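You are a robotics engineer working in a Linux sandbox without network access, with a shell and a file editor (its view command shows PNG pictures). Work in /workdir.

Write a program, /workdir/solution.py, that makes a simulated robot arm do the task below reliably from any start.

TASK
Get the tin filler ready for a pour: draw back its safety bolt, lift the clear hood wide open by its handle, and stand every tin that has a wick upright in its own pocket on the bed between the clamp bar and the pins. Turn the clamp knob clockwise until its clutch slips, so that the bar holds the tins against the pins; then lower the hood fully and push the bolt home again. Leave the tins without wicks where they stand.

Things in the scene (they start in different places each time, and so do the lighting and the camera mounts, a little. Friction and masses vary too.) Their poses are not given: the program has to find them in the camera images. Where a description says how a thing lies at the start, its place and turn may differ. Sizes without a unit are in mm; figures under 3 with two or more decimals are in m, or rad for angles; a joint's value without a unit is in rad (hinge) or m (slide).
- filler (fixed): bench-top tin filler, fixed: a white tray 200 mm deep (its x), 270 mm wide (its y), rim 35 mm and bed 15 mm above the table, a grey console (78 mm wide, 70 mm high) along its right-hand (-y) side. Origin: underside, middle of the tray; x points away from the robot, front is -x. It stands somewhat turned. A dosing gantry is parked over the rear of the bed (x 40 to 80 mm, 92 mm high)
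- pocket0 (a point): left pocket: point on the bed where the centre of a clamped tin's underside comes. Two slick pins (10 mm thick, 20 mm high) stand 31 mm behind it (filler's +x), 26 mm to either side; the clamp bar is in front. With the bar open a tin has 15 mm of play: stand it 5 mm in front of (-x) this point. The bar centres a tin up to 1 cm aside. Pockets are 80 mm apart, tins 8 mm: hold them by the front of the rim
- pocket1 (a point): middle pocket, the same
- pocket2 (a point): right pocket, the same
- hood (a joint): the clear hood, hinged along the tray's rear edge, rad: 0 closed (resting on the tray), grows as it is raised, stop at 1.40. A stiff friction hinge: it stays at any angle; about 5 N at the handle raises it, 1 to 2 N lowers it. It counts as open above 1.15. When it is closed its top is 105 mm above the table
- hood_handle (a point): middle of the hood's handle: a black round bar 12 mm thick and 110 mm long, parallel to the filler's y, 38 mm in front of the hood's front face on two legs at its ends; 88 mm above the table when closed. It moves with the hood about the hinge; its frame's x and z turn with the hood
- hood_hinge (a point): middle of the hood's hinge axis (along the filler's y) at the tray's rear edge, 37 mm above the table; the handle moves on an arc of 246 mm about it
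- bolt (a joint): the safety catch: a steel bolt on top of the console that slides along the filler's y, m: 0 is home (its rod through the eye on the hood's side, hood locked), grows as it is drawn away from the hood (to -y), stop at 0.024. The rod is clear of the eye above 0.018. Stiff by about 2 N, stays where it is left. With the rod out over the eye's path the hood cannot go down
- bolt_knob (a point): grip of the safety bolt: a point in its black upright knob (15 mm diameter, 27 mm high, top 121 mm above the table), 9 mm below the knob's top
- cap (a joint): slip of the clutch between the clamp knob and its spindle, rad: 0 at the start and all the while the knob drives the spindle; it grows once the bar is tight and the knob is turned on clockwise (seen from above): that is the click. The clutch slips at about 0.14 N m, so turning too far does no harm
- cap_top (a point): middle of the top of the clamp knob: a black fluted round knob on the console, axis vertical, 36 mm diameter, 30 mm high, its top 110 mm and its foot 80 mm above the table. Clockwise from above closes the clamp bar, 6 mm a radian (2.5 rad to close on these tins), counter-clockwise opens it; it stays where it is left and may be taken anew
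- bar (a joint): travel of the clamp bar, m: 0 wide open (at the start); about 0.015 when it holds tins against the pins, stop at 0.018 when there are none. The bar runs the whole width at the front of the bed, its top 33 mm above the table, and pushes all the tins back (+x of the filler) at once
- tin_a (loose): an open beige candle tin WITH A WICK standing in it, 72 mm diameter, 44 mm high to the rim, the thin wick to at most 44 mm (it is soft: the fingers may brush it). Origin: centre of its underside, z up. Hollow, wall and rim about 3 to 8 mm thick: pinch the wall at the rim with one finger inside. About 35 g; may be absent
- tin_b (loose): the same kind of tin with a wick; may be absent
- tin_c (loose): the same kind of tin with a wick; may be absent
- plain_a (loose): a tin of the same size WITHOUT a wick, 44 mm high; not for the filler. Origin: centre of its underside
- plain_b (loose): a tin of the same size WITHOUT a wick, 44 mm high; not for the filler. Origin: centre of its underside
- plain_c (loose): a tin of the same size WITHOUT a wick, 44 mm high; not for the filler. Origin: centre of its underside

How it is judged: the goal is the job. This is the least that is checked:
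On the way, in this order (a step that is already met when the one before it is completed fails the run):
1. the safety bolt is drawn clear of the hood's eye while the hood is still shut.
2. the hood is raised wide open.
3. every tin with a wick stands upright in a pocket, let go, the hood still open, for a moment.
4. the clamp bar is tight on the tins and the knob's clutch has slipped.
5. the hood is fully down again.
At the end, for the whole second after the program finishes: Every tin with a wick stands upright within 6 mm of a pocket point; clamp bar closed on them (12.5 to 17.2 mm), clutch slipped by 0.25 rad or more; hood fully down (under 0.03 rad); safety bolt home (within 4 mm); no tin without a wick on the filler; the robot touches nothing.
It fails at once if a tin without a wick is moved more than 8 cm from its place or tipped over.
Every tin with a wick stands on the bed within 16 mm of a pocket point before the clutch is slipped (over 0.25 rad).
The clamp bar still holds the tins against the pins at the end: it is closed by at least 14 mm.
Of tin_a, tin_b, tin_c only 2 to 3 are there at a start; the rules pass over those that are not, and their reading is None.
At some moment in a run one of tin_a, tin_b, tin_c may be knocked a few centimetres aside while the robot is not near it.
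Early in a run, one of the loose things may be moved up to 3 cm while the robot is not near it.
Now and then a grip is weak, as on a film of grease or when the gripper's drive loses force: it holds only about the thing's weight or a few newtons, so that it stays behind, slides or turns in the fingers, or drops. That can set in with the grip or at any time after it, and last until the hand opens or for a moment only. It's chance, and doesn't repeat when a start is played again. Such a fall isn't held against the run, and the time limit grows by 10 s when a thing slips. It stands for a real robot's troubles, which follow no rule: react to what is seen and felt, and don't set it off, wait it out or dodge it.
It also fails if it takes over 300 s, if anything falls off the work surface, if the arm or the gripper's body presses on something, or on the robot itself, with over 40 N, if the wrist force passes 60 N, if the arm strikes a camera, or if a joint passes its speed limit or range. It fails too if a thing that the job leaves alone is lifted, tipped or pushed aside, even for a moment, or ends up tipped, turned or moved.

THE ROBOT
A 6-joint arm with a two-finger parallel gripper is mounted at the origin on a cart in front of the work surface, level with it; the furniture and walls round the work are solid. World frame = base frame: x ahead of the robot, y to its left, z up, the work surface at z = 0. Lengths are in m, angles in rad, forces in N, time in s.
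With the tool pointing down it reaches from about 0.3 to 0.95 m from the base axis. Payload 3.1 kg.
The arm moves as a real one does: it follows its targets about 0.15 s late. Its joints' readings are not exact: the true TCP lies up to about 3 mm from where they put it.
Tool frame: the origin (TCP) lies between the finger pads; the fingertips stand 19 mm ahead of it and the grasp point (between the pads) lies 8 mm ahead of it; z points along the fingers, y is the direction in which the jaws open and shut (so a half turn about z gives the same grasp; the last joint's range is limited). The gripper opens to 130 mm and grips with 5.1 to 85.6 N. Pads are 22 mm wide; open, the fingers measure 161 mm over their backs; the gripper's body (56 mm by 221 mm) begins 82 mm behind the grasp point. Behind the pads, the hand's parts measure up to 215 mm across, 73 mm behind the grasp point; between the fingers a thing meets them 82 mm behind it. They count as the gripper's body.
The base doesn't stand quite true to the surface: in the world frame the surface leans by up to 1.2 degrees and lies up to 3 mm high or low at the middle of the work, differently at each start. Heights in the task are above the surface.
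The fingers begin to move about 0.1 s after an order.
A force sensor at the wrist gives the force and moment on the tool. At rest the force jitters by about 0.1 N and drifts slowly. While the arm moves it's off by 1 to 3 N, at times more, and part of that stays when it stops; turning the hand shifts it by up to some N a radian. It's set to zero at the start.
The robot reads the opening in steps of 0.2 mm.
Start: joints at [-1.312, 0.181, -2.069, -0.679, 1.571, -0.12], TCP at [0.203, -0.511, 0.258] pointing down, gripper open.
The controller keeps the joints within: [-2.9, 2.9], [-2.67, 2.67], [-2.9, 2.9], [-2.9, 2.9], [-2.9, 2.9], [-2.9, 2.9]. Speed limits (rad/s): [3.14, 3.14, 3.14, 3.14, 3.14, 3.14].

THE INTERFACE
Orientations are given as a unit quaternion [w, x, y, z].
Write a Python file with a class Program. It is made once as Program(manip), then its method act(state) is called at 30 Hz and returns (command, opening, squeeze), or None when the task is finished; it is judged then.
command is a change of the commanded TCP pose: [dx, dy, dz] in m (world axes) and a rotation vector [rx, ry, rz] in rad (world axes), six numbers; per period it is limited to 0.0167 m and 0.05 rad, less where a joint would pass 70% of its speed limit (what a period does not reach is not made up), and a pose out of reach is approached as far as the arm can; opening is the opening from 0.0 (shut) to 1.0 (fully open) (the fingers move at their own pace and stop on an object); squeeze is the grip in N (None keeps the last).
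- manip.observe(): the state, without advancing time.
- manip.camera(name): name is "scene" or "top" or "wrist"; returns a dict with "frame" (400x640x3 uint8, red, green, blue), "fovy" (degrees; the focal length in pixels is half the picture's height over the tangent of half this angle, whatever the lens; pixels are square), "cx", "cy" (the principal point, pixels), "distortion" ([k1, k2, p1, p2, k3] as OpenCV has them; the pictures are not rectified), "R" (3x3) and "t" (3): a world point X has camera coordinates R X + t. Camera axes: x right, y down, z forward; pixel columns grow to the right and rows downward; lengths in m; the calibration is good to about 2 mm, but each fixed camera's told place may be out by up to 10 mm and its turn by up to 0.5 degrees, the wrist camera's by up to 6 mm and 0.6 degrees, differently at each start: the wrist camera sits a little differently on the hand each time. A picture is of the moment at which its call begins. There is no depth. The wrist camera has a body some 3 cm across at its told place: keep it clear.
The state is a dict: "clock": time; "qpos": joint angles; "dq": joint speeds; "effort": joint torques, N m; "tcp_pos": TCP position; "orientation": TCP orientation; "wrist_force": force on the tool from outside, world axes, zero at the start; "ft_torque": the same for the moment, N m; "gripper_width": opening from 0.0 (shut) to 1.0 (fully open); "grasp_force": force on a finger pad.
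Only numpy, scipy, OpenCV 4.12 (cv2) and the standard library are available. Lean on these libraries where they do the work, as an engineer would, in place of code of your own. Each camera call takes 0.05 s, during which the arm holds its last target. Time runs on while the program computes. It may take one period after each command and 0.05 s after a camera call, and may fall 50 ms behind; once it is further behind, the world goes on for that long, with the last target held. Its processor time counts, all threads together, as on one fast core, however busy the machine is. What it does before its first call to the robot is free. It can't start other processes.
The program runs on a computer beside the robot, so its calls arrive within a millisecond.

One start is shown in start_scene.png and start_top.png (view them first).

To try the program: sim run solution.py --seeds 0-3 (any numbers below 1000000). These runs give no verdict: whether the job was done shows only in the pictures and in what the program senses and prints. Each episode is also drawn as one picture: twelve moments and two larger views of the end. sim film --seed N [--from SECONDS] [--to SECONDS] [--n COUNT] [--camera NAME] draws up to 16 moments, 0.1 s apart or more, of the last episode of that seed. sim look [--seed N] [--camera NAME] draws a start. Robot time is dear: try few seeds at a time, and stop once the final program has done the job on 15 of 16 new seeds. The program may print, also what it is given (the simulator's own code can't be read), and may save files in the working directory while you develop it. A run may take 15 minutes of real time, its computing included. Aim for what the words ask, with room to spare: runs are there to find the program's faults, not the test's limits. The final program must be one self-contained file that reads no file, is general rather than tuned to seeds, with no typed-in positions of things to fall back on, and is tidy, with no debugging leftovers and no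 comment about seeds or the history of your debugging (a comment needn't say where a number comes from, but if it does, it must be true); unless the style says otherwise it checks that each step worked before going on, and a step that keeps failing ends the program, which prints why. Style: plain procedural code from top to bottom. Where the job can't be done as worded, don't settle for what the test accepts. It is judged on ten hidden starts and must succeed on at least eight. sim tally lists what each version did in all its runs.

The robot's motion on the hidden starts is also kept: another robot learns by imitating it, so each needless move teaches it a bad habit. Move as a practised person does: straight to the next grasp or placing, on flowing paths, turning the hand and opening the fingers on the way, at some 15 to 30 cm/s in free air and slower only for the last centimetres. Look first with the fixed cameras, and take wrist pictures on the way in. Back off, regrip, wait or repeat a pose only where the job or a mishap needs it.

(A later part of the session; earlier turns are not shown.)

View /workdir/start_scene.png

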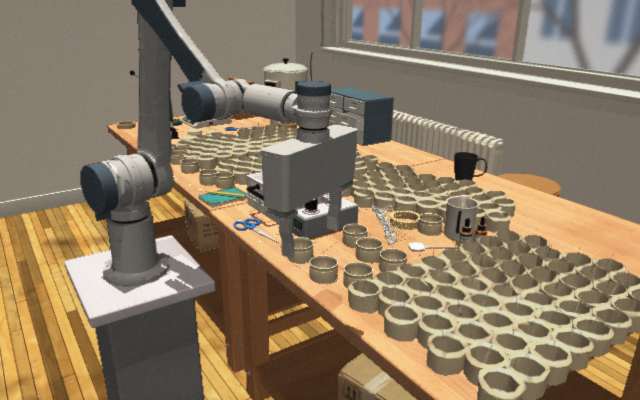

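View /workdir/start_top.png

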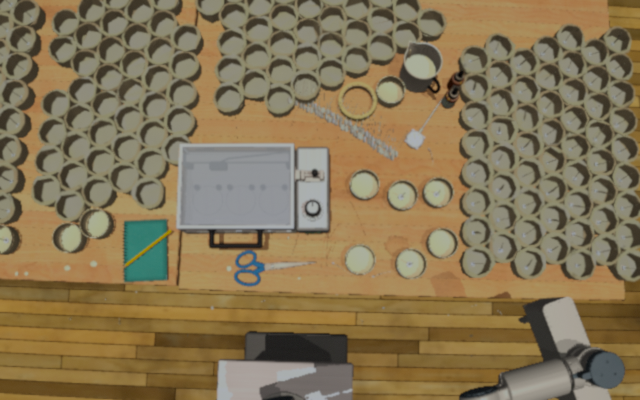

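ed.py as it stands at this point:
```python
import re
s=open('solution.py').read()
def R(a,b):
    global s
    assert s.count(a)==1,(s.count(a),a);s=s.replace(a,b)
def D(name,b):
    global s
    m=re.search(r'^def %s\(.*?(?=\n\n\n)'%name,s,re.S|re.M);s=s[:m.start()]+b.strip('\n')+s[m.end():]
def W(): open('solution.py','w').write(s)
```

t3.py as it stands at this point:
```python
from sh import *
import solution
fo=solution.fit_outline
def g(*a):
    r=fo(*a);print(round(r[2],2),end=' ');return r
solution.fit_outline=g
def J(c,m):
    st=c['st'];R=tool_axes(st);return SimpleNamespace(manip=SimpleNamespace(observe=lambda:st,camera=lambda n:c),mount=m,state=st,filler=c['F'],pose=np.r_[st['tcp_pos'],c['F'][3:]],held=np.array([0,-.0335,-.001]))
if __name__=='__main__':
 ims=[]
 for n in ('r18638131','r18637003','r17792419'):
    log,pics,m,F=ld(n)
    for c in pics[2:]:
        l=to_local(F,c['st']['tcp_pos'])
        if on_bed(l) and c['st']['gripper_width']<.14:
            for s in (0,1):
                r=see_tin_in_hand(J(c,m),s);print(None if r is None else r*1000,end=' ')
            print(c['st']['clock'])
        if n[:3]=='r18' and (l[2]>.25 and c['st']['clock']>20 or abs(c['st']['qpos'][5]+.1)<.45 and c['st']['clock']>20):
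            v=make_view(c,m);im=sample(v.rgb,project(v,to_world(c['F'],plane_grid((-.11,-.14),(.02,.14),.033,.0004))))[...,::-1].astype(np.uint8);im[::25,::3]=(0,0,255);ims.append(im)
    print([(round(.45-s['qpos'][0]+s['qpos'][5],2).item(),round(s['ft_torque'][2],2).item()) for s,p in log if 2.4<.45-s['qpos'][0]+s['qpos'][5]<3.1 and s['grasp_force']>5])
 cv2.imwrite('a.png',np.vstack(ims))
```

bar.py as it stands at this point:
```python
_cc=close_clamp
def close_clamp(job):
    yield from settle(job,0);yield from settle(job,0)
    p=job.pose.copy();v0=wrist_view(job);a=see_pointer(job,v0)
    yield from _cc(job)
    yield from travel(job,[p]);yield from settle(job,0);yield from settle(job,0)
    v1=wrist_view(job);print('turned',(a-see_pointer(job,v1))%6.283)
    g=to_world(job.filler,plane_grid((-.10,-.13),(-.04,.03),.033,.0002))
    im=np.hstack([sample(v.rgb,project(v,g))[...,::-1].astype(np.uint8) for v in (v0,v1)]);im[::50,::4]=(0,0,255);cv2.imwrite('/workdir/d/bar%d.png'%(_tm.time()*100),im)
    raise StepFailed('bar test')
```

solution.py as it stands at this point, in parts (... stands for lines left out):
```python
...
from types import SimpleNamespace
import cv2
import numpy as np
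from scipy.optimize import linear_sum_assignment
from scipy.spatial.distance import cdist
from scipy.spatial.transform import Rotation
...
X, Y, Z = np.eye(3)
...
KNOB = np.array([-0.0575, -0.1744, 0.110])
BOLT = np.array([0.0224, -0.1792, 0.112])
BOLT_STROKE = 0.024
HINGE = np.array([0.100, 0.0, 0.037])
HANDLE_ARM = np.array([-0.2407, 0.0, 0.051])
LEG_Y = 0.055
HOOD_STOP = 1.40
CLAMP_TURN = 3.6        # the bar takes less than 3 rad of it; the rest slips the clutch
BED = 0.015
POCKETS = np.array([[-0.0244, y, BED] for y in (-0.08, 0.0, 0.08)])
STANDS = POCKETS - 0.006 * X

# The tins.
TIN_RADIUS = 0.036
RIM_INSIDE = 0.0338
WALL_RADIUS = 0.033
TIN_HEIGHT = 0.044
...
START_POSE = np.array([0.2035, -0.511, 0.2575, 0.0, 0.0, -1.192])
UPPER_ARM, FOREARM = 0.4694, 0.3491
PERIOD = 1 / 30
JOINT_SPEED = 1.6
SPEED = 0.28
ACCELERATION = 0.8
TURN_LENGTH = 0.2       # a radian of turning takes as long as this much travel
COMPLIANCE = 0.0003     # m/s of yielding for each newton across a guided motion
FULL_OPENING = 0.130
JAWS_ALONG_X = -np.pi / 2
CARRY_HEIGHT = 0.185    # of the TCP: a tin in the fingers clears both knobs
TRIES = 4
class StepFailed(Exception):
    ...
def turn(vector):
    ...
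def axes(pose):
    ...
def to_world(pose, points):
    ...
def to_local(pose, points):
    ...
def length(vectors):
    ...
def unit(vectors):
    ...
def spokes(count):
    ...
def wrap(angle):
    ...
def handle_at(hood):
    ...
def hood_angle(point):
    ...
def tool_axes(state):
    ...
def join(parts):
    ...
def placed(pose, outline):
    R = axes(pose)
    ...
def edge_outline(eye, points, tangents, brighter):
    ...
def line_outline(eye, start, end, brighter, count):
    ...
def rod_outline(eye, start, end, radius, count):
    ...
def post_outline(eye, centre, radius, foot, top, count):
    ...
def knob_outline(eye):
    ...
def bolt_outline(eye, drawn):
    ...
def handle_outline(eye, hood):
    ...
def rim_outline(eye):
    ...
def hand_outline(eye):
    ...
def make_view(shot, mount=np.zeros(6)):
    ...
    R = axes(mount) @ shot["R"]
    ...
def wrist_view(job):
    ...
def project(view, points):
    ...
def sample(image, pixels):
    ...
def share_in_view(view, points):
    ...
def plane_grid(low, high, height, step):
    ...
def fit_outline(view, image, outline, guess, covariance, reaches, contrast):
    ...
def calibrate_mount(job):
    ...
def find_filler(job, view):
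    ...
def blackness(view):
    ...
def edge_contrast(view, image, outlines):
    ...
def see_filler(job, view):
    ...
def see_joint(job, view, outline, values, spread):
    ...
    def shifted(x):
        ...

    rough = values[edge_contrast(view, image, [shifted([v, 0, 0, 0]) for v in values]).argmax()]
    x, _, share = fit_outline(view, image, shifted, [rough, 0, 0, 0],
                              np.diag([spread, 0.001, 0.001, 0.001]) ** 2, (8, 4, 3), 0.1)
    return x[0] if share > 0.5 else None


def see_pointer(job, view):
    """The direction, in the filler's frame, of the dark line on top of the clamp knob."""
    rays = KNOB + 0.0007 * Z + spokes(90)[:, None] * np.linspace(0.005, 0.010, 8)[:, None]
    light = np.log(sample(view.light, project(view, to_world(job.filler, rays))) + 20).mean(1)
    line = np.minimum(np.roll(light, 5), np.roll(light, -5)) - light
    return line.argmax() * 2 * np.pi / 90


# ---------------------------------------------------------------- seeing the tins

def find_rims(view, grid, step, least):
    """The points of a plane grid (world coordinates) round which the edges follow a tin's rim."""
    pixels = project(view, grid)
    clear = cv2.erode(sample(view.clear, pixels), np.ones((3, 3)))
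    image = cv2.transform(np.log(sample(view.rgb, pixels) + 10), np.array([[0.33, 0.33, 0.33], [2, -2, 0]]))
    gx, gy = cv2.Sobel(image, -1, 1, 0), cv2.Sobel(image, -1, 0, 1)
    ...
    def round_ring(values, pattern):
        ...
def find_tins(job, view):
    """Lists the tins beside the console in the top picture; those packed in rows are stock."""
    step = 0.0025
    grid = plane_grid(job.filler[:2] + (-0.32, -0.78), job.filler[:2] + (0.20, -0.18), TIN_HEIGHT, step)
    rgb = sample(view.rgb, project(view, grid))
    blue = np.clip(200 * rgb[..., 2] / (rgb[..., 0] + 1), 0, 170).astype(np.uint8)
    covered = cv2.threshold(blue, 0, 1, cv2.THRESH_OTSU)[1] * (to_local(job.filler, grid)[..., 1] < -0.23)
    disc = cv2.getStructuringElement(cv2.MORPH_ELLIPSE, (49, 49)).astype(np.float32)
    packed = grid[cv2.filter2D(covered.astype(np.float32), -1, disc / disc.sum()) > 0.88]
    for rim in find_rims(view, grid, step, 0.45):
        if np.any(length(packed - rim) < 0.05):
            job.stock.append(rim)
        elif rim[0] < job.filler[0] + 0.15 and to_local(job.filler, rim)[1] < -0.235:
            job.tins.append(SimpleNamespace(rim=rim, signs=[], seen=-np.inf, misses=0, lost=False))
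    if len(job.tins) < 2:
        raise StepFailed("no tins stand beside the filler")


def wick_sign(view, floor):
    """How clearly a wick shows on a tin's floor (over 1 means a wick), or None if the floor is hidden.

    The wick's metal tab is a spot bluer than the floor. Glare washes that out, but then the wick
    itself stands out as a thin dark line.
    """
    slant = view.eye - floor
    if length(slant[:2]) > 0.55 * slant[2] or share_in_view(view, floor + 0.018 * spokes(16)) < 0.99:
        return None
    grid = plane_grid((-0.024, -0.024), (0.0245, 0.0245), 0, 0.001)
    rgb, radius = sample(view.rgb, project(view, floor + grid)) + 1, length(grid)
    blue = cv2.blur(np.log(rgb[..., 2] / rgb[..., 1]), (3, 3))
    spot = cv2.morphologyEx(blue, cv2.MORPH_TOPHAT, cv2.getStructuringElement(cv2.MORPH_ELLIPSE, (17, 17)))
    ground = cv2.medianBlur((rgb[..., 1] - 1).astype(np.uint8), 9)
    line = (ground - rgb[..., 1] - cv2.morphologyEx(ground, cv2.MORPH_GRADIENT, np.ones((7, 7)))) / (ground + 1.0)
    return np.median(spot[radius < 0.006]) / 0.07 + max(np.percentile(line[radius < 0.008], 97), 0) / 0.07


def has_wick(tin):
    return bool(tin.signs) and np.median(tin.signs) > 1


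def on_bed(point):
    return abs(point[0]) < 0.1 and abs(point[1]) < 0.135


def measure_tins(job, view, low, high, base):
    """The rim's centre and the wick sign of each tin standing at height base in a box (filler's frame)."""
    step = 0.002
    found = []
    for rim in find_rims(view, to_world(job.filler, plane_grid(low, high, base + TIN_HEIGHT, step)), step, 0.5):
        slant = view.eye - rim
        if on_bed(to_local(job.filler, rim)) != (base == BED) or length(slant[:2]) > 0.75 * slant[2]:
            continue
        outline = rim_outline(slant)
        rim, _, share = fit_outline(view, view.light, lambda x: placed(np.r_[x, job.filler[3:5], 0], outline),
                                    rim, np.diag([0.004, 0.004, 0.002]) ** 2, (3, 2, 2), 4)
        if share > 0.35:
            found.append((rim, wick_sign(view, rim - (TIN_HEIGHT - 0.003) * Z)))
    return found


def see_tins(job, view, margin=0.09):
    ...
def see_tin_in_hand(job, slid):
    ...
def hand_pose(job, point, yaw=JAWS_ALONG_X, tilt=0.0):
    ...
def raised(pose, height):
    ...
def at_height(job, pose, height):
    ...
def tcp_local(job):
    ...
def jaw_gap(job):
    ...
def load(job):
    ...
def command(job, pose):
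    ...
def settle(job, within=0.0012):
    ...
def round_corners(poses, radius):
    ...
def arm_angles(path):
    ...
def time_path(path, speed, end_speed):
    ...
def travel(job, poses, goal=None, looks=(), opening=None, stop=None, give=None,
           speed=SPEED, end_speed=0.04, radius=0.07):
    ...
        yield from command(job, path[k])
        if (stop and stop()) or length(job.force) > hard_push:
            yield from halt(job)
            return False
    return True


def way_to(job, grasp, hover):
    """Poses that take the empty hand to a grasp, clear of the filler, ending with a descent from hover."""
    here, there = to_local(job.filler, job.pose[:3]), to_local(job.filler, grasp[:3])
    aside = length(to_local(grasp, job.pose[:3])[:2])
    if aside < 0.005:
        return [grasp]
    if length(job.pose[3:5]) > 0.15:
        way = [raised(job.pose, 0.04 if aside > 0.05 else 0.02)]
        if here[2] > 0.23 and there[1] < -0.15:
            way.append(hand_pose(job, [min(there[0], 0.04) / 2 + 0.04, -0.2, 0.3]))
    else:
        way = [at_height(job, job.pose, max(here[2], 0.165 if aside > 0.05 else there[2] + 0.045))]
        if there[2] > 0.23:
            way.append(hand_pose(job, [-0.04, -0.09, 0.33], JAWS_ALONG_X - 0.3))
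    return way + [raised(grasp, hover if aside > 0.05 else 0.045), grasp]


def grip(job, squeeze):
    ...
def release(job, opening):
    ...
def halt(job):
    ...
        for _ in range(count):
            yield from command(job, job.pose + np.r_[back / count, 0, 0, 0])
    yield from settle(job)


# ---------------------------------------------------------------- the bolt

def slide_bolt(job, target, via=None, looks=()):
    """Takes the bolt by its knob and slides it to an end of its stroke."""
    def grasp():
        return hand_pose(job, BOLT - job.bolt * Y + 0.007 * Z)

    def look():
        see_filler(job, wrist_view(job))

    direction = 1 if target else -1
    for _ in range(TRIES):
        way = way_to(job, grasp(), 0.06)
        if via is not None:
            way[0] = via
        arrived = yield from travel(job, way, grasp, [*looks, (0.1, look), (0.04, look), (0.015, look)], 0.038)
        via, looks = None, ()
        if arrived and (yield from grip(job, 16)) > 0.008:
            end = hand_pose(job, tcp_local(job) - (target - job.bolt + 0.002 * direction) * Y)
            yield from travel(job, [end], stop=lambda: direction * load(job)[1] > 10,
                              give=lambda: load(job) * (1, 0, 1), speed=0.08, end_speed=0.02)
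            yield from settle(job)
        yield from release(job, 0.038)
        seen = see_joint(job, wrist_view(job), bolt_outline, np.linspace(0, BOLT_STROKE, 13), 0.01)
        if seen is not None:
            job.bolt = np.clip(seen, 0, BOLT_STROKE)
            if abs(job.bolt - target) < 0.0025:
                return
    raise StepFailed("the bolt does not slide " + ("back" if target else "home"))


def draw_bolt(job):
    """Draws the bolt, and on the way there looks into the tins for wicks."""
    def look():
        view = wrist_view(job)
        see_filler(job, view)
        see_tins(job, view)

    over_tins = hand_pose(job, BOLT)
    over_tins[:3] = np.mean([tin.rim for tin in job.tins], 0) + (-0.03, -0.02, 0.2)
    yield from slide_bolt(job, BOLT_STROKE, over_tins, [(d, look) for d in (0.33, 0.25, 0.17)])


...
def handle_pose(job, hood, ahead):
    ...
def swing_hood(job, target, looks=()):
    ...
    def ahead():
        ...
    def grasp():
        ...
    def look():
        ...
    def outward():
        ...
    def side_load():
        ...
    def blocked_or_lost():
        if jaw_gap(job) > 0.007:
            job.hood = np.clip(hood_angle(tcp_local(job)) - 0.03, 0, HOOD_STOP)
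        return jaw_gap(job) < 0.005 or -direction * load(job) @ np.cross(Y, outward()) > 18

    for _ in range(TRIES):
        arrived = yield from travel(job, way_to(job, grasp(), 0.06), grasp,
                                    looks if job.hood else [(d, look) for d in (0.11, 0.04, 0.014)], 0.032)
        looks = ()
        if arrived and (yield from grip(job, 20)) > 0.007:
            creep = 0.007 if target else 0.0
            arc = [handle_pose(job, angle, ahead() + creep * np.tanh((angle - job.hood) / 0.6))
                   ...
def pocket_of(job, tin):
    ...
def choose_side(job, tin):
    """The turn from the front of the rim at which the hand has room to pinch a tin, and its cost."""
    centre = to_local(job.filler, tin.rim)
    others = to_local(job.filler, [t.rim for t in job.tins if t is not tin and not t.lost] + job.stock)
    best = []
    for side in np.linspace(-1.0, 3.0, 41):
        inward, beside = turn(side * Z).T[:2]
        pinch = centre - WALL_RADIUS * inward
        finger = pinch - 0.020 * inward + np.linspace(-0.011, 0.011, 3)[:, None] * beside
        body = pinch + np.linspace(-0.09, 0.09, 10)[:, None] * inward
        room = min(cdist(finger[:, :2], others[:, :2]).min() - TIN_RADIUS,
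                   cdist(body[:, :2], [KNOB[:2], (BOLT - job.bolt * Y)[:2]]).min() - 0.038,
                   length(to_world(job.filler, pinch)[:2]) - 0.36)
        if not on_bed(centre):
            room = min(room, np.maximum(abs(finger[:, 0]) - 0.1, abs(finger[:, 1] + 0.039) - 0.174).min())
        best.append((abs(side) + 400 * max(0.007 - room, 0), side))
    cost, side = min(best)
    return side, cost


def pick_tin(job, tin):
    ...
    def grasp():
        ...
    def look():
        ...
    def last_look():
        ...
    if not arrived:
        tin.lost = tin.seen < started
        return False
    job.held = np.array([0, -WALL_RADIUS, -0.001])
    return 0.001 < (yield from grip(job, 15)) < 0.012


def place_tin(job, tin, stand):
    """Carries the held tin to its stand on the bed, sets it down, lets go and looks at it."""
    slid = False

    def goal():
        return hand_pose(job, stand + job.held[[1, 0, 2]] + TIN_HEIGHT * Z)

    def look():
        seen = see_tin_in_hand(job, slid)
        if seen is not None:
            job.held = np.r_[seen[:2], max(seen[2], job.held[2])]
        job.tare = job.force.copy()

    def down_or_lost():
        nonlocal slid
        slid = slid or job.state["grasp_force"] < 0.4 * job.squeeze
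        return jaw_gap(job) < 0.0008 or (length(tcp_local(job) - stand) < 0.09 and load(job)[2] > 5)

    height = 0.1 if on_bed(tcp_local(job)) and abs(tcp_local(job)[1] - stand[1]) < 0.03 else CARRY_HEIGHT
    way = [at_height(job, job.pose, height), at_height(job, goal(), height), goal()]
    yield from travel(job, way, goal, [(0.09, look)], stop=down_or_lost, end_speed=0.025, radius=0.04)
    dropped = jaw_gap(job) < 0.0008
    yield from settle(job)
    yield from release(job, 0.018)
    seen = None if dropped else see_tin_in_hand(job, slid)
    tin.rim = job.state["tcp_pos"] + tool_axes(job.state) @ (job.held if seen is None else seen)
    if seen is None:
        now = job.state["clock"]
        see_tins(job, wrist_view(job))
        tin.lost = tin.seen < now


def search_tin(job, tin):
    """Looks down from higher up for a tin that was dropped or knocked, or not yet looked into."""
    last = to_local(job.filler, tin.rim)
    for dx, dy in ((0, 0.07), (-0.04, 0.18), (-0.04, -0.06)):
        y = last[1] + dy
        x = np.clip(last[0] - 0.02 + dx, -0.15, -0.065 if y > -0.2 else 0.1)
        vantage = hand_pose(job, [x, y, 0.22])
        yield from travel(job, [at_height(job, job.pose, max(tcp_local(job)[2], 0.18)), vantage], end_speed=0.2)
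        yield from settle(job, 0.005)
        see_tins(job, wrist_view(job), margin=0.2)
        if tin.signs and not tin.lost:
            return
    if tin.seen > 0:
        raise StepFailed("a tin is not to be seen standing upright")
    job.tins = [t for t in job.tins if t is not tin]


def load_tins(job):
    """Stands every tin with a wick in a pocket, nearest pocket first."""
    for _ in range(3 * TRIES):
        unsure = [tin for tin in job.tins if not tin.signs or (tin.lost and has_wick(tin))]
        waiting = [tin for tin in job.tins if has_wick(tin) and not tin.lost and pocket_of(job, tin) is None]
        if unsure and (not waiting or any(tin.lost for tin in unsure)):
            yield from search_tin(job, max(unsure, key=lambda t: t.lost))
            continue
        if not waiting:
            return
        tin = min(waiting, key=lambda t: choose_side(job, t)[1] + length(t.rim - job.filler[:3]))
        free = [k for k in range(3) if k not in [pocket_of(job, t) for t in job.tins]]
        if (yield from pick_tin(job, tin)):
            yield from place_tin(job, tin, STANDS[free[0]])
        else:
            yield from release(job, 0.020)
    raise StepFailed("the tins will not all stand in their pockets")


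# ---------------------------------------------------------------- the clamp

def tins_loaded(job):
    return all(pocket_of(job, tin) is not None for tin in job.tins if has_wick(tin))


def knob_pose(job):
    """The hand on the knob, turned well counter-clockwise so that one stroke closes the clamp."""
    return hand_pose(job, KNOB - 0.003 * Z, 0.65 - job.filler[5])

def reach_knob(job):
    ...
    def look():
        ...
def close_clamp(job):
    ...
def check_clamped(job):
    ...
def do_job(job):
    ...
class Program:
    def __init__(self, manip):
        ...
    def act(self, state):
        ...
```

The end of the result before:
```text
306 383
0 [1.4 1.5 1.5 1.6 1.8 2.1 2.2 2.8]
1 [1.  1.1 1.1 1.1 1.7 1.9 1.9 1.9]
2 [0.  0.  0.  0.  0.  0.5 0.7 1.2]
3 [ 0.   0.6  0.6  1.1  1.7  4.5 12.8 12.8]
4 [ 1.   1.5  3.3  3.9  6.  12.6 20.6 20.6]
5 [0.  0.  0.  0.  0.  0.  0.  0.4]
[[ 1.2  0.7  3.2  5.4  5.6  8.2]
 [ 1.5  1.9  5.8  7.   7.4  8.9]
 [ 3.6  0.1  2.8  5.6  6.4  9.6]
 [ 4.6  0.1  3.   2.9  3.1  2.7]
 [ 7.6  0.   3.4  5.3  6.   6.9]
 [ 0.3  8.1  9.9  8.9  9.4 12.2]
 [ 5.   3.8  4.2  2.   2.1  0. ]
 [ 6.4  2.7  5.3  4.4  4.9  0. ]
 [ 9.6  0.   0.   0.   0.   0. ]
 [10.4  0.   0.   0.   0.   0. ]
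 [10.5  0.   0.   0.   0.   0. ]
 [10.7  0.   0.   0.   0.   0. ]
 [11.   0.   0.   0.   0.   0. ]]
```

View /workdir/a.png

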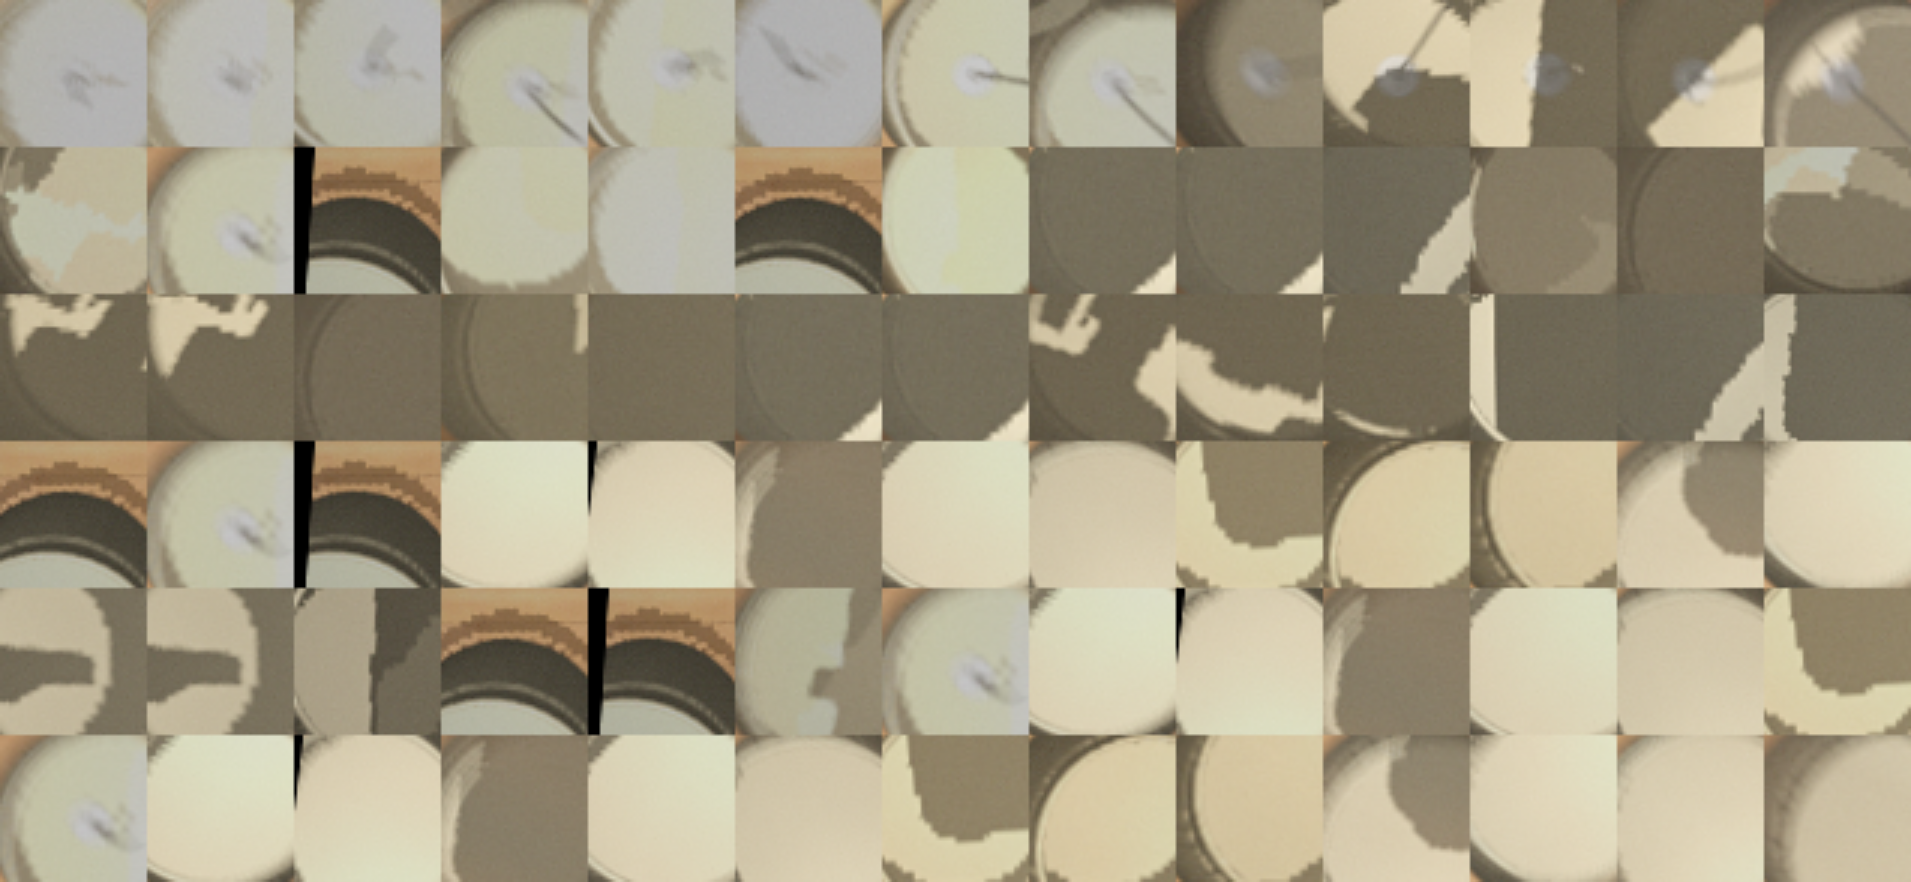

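```bash
cd /workdir; python3 - <<'E'
from ed import *
R('''    ground = cv2.medianBlur((rgb[..., 1] - 1).astype(np.uint8), 9)
    line = (ground - rgb[..., 1] - cv2.morphologyEx(ground, cv2.MORPH_GRADIENT, np.ones((7, 7)))) / (ground + 1.0)
    return np.median(spot[radius < 0.006]) / 0.07 + max(np.percentile(line[radius < 0.008], 97), 0) / 0.07
''','''    light = np.log(cv2.GaussianBlur(rgb[..., 1], (0, 0), 1))
    dim, bright = np.percentile(light[abs(radius - 0.012) < 0.002], (20, 80))
    smudge = dim - np.percentile(light[radius < 0.007], 8) - (bright - dim)
    return np.median(spot[radius < 0.006]) / 0.05 + max(smudge, 0) / 0.035
''')
R("itself stands out as a thin dark line.","itself shows as a dark smudge on an even floor.")
D('has_wick','''
def has_wick(tin):
    return bool(tin.signs) and np.percentile(tin.signs, 60) > 1


def is_beige(view, rim, base):
    """Whether what lies within a ring has a tin's colour: less red than wood, yellower than the bed."""
    def tint(radius, percentile):
        pixels = project(view, rim + radius * spokes(40))
        logs = np.log(sample(view.rgb, pixels) + 1)[sample(view.clear, pixels) > 0.99]
        return np.percentile(-np.diff(logs), percentile, axis=0) if len(logs) else np.zeros(2)

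    red, yellow = tint(0.032, 60)
    return -0.04 < red < 0.16 and yellow > (tint(0.048, 30)[1] + 0.06 if base == BED else 0.03)
''')
D('on_bed','''
def on_bed(point):
    return abs(point[0]) < 0.1 and abs(point[1]) < 0.135


def off_filler(points):
    """How far points lie outside the footprint of tray and console."""
    return np.maximum(abs(points[..., 0]) - 0.1, abs(points[..., 1] + 0.039) - 0.174)
''')
R('''        slant = view.eye - rim
        if on_bed(to_local(job.filler, rim)) != (base == BED) or length(slant[:2]) > 0.75 * slant[2]:
''','''        slant, place = view.eye - rim, to_local(job.filler, rim)
        can_stand = on_bed(place) if base == BED else off_filler(place) > 0.015
        if not can_stand or length(slant[:2]) > 0.75 * slant[2] or not is_beige(view, rim, base):
''')
D('see_tins','''
def match_tins(job, view, found):
    """Gives each measured tin to the known tin that it most likely is."""
    gate = 0.07
    cost = cdist([rim[:2] for rim, _ in found], [rim[:2] for rim in [t.rim for t in job.tins] + job.stock])
    for i, (rim, sign) in enumerate(found):
        wick = sign is not None and sign > 1
        whole = share_in_view(view, rim + TIN_RADIUS * spokes(24)) > 0.88
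        stock = np.any(cost[i, len(job.tins):] < 0.03)
        for k, tin in enumerate(job.tins):
            if tin.lost and not stock and (wick or on_bed(to_local(job.filler, rim))):
                cost[i, k] = min(cost[i, k], 0.05)
            elif cost[i, k] > (0.012 if tin.seen > 0 else 0.03) and not (whole or wick):
                cost[i, k] = gate
            elif sign is not None and len(tin.signs) > 1 and wick != has_wick(tin):
                cost[i, k] += gate - 0.012
    for i, k in zip(*linear_sum_assignment(np.minimum(cost, gate))):
        if k < len(job.tins) and cost[i, k] < gate:
            tin, (rim, sign) = job.tins[k], found[i]
            tin.rim, tin.seen, tin.misses, tin.lost = rim, job.state["clock"], 0, False
            if sign is not None:
                tin.signs.append(sign)


def see_tins(job, view, margin=0.09):
    """Updates the tins that a wrist picture shows, following any that have been knocked aside."""
    places = []
    for tin in job.tins:
        share = share_in_view(view, tin.rim + TIN_RADIUS * spokes(12))
        slant = view.eye - tin.rim
        tin.misses += share > 0.9 and length(slant[:2]) < 0.6 * slant[2]
        if share > 0.3:
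            places.append(to_local(job.filler, tin.rim)[:2])
    if not places:
        return
    low, high = np.min(places, 0) - margin, np.minimum(np.max(places, 0) + margin, (0.23, 0.3))
    found = measure_tins(job, view, low, high, 0.0)
    low, high = np.maximum(low, (-0.13, -0.15)), np.minimum(high, (0.07, 0.15))
    if min(high - low) > 2 * TIN_RADIUS:
        found += measure_tins(job, view, low, high, BED)
    if found:
        match_tins(job, view, found)
    for tin in job.tins:
        tin.lost = tin.lost or (has_wick(tin) and tin.misses > 2)
''')
D('see_pointer','''
def see_pointer(job, view):
    """The direction, in the filler's frame, of the dark line on top of the clamp knob."""
    outline = knob_outline(to_local(job.filler, view.eye))
    origin = fit_outline(view, blackness(view), lambda x: placed(np.r_[x, job.filler[3:]], outline), job.filler[:3],
                         np.diag([0.004, 0.004, 0.001]) ** 2, (12, 6, 3), 0.1)[0]
    rays = KNOB + 0.0007 * Z + spokes(120)[:, None] * np.linspace(0.005, 0.010, 8)[:, None]
    light = np.log(sample(view.light, project(view, to_world(np.r_[origin, job.filler[3:]], rays))) + 20).mean(1)
    line = np.minimum(np.roll(light, 6), np.roll(light, -6)) - light
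    return line.argmax() * 2 * np.pi / 120
''')
R('''def way_to(job''','''def past_hood(job, start, end):
    """The pose, if one is needed, that keeps the gripper's long body off the open hood between two others."""
    a, b = to_local(job.filler, [start[:3], end[:3]])
    if not job.hood or (a[1] - GATE[1]) * (b[1] - GATE[1]) >= 0:
        return []
    crossing = start + (end - start) * (GATE[1] - a[1]) / (b[1] - a[1])
    behind = to_local(job.filler, crossing[:3])[0] - GATE[0]
    crossing[:3] -= behind * axes(job.filler)[:, 0]
    return [crossing] if behind > 0 else []


def way_to(job''')
R("CLAMP_TURN = 3.6","GATE = (-0.064, -0.2)   # the hand passes in front of this point on its way to and from the bed\nCLAMP_TURN = 3.6")
R('''        return [grasp]
''','''        return [grasp]
    above = raised(grasp, hover if aside > 0.05 else 0.045)
''')
R('''JAWS_ALONG_X - 0.3))
    return way + [raised(grasp, hover if aside > 0.05 else 0.045), grasp]''','''JAWS_ALONG_X - 0.3))
        way += past_hood(job, way[-1], above)
    return way + [above, grasp]''')
R("(angle - job.hood) / 0.6","(angle - job.hood) / 0.45")
D('place_tin','''
def place_tin(job, tin, stand):
    """Carries the held tin to its stand on the bed, sets it down, lets go and looks at it."""
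    slid, slack = False, 0

    def goal():
        return hand_pose(job, stand + job.held[[1, 0, 2]] + TIN_HEIGHT * Z)

    def look():
        seen = see_tin_in_hand(job, slid)
        if seen is not None:
            job.held = np.r_[seen[:2], max(seen[2], job.held[2])]
        job.tare = job.force.copy()

    def dropped():
        return jaw_gap(job) < 0.001 or slack > 4

    def down_or_dropped():
        nonlocal slid, slack
        slid = slid or job.state["grasp_force"] < 0.4 * job.squeeze
        slack = slack + 1 if job.state["grasp_force"] < 0.01 else 0
        if not slack:
            tin.rim = np.r_[(job.state["tcp_pos"] + tool_axes(job.state) @ job.held)[:2], TIN_HEIGHT]
        return dropped() or (length(tcp_local(job) - stand) < 0.1 and load(job)[2] > 5)

    near = on_bed(tcp_local(job)) and abs(tcp_local(job)[1] - stand[1]) < 0.045
    height = 0.095 if near else 0.125 if on_bed(tcp_local(job)) else CARRY_HEIGHT
    lifted, above = at_height(job, job.pose, height), at_height(job, goal(), height)
    yield from travel(job, [lifted, *past_hood(job, lifted, above), above, goal()], goal,
                      [(min(0.09, height - 0.06), look)], stop=down_or_dropped, end_speed=0.025, radius=0.04)
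    yield from settle(job)
    fell = dropped()
    yield from release(job, 0.018)
    seen = None if fell else see_tin_in_hand(job, slid)
    tin.lost, tin.misses = seen is None, 0
    if tin.lost:
        see_tins(job, wrist_view(job))
    else:
        tin.rim = job.state["tcp_pos"] + tool_axes(job.state) @ seen
''')
D('search_tin','''
def search_tin(job, tin):
    """Looks down from higher up for a tin that was dropped or knocked, or whose wick is in doubt."""
    last = to_local(job.filler, tin.rim)
    if not tin.lost:
        tin.signs, tin.inspected = [], True
    for dx, dy in ((-0.02, 0.08), (-0.06, 0.19), (-0.06, -0.05), (-0.02, 0.3)):
        y = last[1] + dy
        vantage = hand_pose(job, [np.clip(last[0] + dx, -0.15, GATE[0] if y > -0.27 else 0.06), y, 0.22])
        lifted = at_height(job, job.pose, max(tcp_local(job)[2], 0.18))
        yield from travel(job, [lifted, *past_hood(job, lifted, vantage), vantage], end_speed=0.2)
        yield from settle(job, 0.004)
        see_tins(job, wrist_view(job), margin=0.25)
        if tin.signs and not tin.lost:
            return
    if tin.seen > 0:
        raise StepFailed("a tin has fallen over or cannot be found")
    job.tins = [t for t in job.tins if t is not tin]


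def doubtful_tins(job):
    """The tins taken for plain on too little evidence, the likeliest to have a wick first."""
    wicks = sum(has_wick(tin) for tin in job.tins)
    plain = sorted((tin for tin in job.tins if not has_wick(tin) and not tin.inspected),
                   key=lambda tin: -max(tin.signs, default=1))
    return [tin for tin in plain if wicks < 2 or (wicks < len(POCKETS) and max(tin.signs, default=1) > 0.8)]
''')
D('load_tins','''
def load_tins(job):
    """Stands every tin with a wick in a pocket, each in the nearest free one."""
    for _ in range(4 * TRIES):
        waiting = [tin for tin in job.tins if has_wick(tin) and pocket_of(job, tin) is None]
        wanted = [tin for tin in waiting if tin.lost] if waiting else doubtful_tins(job)
        if wanted:
            yield from search_tin(job, wanted[0])
            continue
        if not waiting:
            return
        strays = [tin for tin in waiting if on_bed(to_local(job.filler, tin.rim))]
        tin = min(strays or waiting, key=lambda t: choose_side(job, t)[1] + length(t.rim - job.filler[:3]))
        taken = [to_local(job.filler, t.rim) for t in job.tins if t is not tin]
        free = [stand for stand in STANDS if min(length((taken - stand)[:, :2])) > 2 * TIN_RADIUS]
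        if not free:
            raise StepFailed("no pocket is free for a tin")
        stand = min(free, key=lambda s: length(to_world(job.filler, s) - tin.rim))
        if (yield from pick_tin(job, tin)):
            yield from place_tin(job, tin, stand)
        else:
            yield from release(job, 0.020)
    raise StepFailed("the tins will not all stand in their pockets")
''')
R("misses=0, lost=False)","misses=0, lost=False, inspected=False)")
R("        if share > 0.3:\n            places","        if share > 0.3 or tin.lost:\n            places")
R("np.maximum(abs(finger[:, 0]) - 0.1, abs(finger[:, 1] + 0.039) - 0.174).min())","""off_filler(finger).min())
        else:
            room = min(room, 0.064 - pinch[0] - 0.111 * abs(inward[0]) - 0.028 * abs(inward[1]))""")
R("""    def look():
        see_filler(job, wrist_view(job))

    direction = 1 if target else -1
    for _ in range(TRIES):
        way =""","""    def look():
        view = wrist_view(job)
        see_filler(job, view)
        if target:
            see_tins(job, view)

    direction = 1 if target else -1
    for _ in range(TRIES):
        way =""")
R("def slide_bolt(job, target, via=None, looks=()):","def slide_bolt(job, target, via=None):")
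R('''        way = way_to(job, grasp(), 0.06)
        if via is not None:
            way[0] = via
        arrived = yield from travel(job, way, grasp, [*looks, (0.1, look), (0.04, look), (0.015, look)], 0.038)
        via, looks = None, ()
''','''        way, marks = way_to(job, grasp(), 0.06), [0.1, 0.04, 0.015]
        if via is not None:
            way[0], marks, via = via, [0.33, 0.25, 0.17] + marks, None
        arrived = yield from travel(job, way, grasp, [(mark, look) for mark in marks], 0.038, speed=0.25)
''')
D('draw_bolt','''
def draw_bolt(job):
    """Draws the bolt, passing over the tins on the way there to look into them for wicks."""
    over_tins = hand_pose(job, BOLT)
    over_tins[:3] = np.mean([tin.rim for tin in job.tins], 0) + (-0.03, -0.02, 0.2)
    yield from slide_bolt(job, BOLT_STROKE, over_tins)
''')
W()
t=open('bar.py').read()+'''
_tp=time_path
def time_path(path,speed,end):
    return _tp(path,.07 if path[0,5]-path[-1,5]>3 else speed,end)
'''
open('slow.py','w').write(t)
E
cat > t7.py <<'E'
from t3 import *
solution.fit_outline=fo
ib=solution.is_beige
import time
def b(v,r,base):
    x=ib(v,r,base)
    if not x: print('  rej',c['st']['clock'],base,to_local(F,r)*1000)
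    return x
solution.is_beige=b
for f in sorted(glob.glob('d/r*.pkl'),key=os.path.getmtime)[5:]:
    n=f[2:-4];log,pics,m,F=ld(n);P=[];tm=0
    for c in pics[2:]:
        j=J(c,m);v=wrist_view(j)
        if length(to_local(F,v.tcp)-KNOB)<.01: P.append(round(float(wrap(-see_pointer(j,v)-2)+2),2))
        elif c['st']['gripper_width']>.145: measure_tins(j,v,(-.25,-.51),(.16,0),0.);c['st']['clock']>12 and measure_tins(j,v,(-.13,-.15),(.07,.15),BED)
    print(n,P)
E
python3 t7.py | cut -c1-60 | paste -sd' ' | fold -w 200; rm d/bar*; ./go 17 slow.py;./go 15 
```

```text
  rej 23.9667 0.0 [-160.9  -27.7   43.5]   rej 29.45 0.0 [-171.8  -27.9   43.2] r18637003 [0.05, 3.4] r18638131 [0.05, 3.4]   rej 12.35 0.0 [  -2.9 -448.6   44.3]   rej 24.0667 0.015 [-18.1  57.9  58.
4] r18942124 [0.0, 3.35] r18981140 [0.05, 3.35] r19002278 [0.0, 3.35]   rej 33.7167 0.0 [-172.   -39.9   42.7]   rej 37.15 0.0 [-173.8  -49.8   43.7]   rej 47.2333 0.0 [-179.9  -51.8   43.5]   rej 47.
2333 0.015 [-23.8  82.1  58.2] r19041427 [0.05, 3.35]   rej 5.9667 0.0 [-136.6  -15.4   43.5]   rej 36.1 0.0 [-135.8  -17.9   43.5] r19091704 [0.0, 3.35]   rej 6.0167 0.0 [-185.2  -18.4   43.2] r19111
198 [0.05, 3.4]   rej 24.2333 0.0 [-132.6 -103.1   44. ] r19127277 [0.0, 3.35]   rej 29.55 0.0 [-167.4  -39.5   43.8] r19156659 [0.0, 3.35]   rej 18.0 0.0 [  -2.5 -448.3   43.4] r19673718 [0.05, 0.05,
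 3.35, 3.3] r19818835 [] r19852915 []   rej 5.6833 0.0 [-166.1  -61.6   44.9] r19871226 [0.05, 0.05, 3.56, 3.51]   rej 31.9667 0.0 [-196.  -42.   44.]   rej 32.1833 0.0 [-196.  -42.   44.]   rej 32.63
33 0.0 [-202.  -44.   44.]   rej 34.7 0.0 [-196.  -40.   44.]   rej 34.9167 0.0 [-196.  -40.   44.]   rej 35.4333 0.0 [-204.  -44.   44.] r19880250 [] r19914620 []   rej 26.5667 0.0 [-171.5  -21.8   4
4.2]   rej 33.55 0.0 [-171.4  -21.8   44. ] r19933450 [0.05, 0.05, 3.56, 3.46] r19941968 [] r19949680 [0.05, 0.05, 3.56, 3.51]   rej 1.4 0.0 [  20.3 -311.5   46.1]   rej 17.6167 0.0 [-167.3  -56.2   4
4.1] r20005234 [0.05, 0.05, 3.61, 3.51]
seed 17: ran (48.45 s, 0.05 s of it while the program computed)
  peaks : {'wrist_N': 17.59, 'joint_speed': 0.55}
    turned 3.455751918948772
    Stopped: bar test
    r20856255 bolt 24.0 hood 1.375 grips 6 cut 0 | 0.08 0.11 [-31.5  -0.2  58.8]5.14 0.07 [-30.2 -79.4  57. ]4.72 [-32.8  80.9  57.9]6.91
      onset [2.75] weak [(13, 5)] plain [-123.6 -445.6] [-131.1 -273.1] [ -10.8 -358. ]
seed 17 drawn, picture: /workdir/pics/film_44_17.png
1 run
seed 15: ran (65.57 s)
  peaks : {'wrist_N': 19.3, 'joint_speed': 0.55}
    r21074214 bolt 0.0 hood 0.000 grips 11 cut 3 | 0.03 [-23.4 -77.3  58.2]3.84 [-23.9   1.8  59.2]3.45 0.03 [-35.9  76.   57.4]2.56 0.03
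      onset [2.77] weak [] plain [-144.7 -402.4] [ -21.7 -287.9] [ 106.4 -461.7]
seed 15 drawn, picture: /workdir/pics/film_45_15.png
1 run
```

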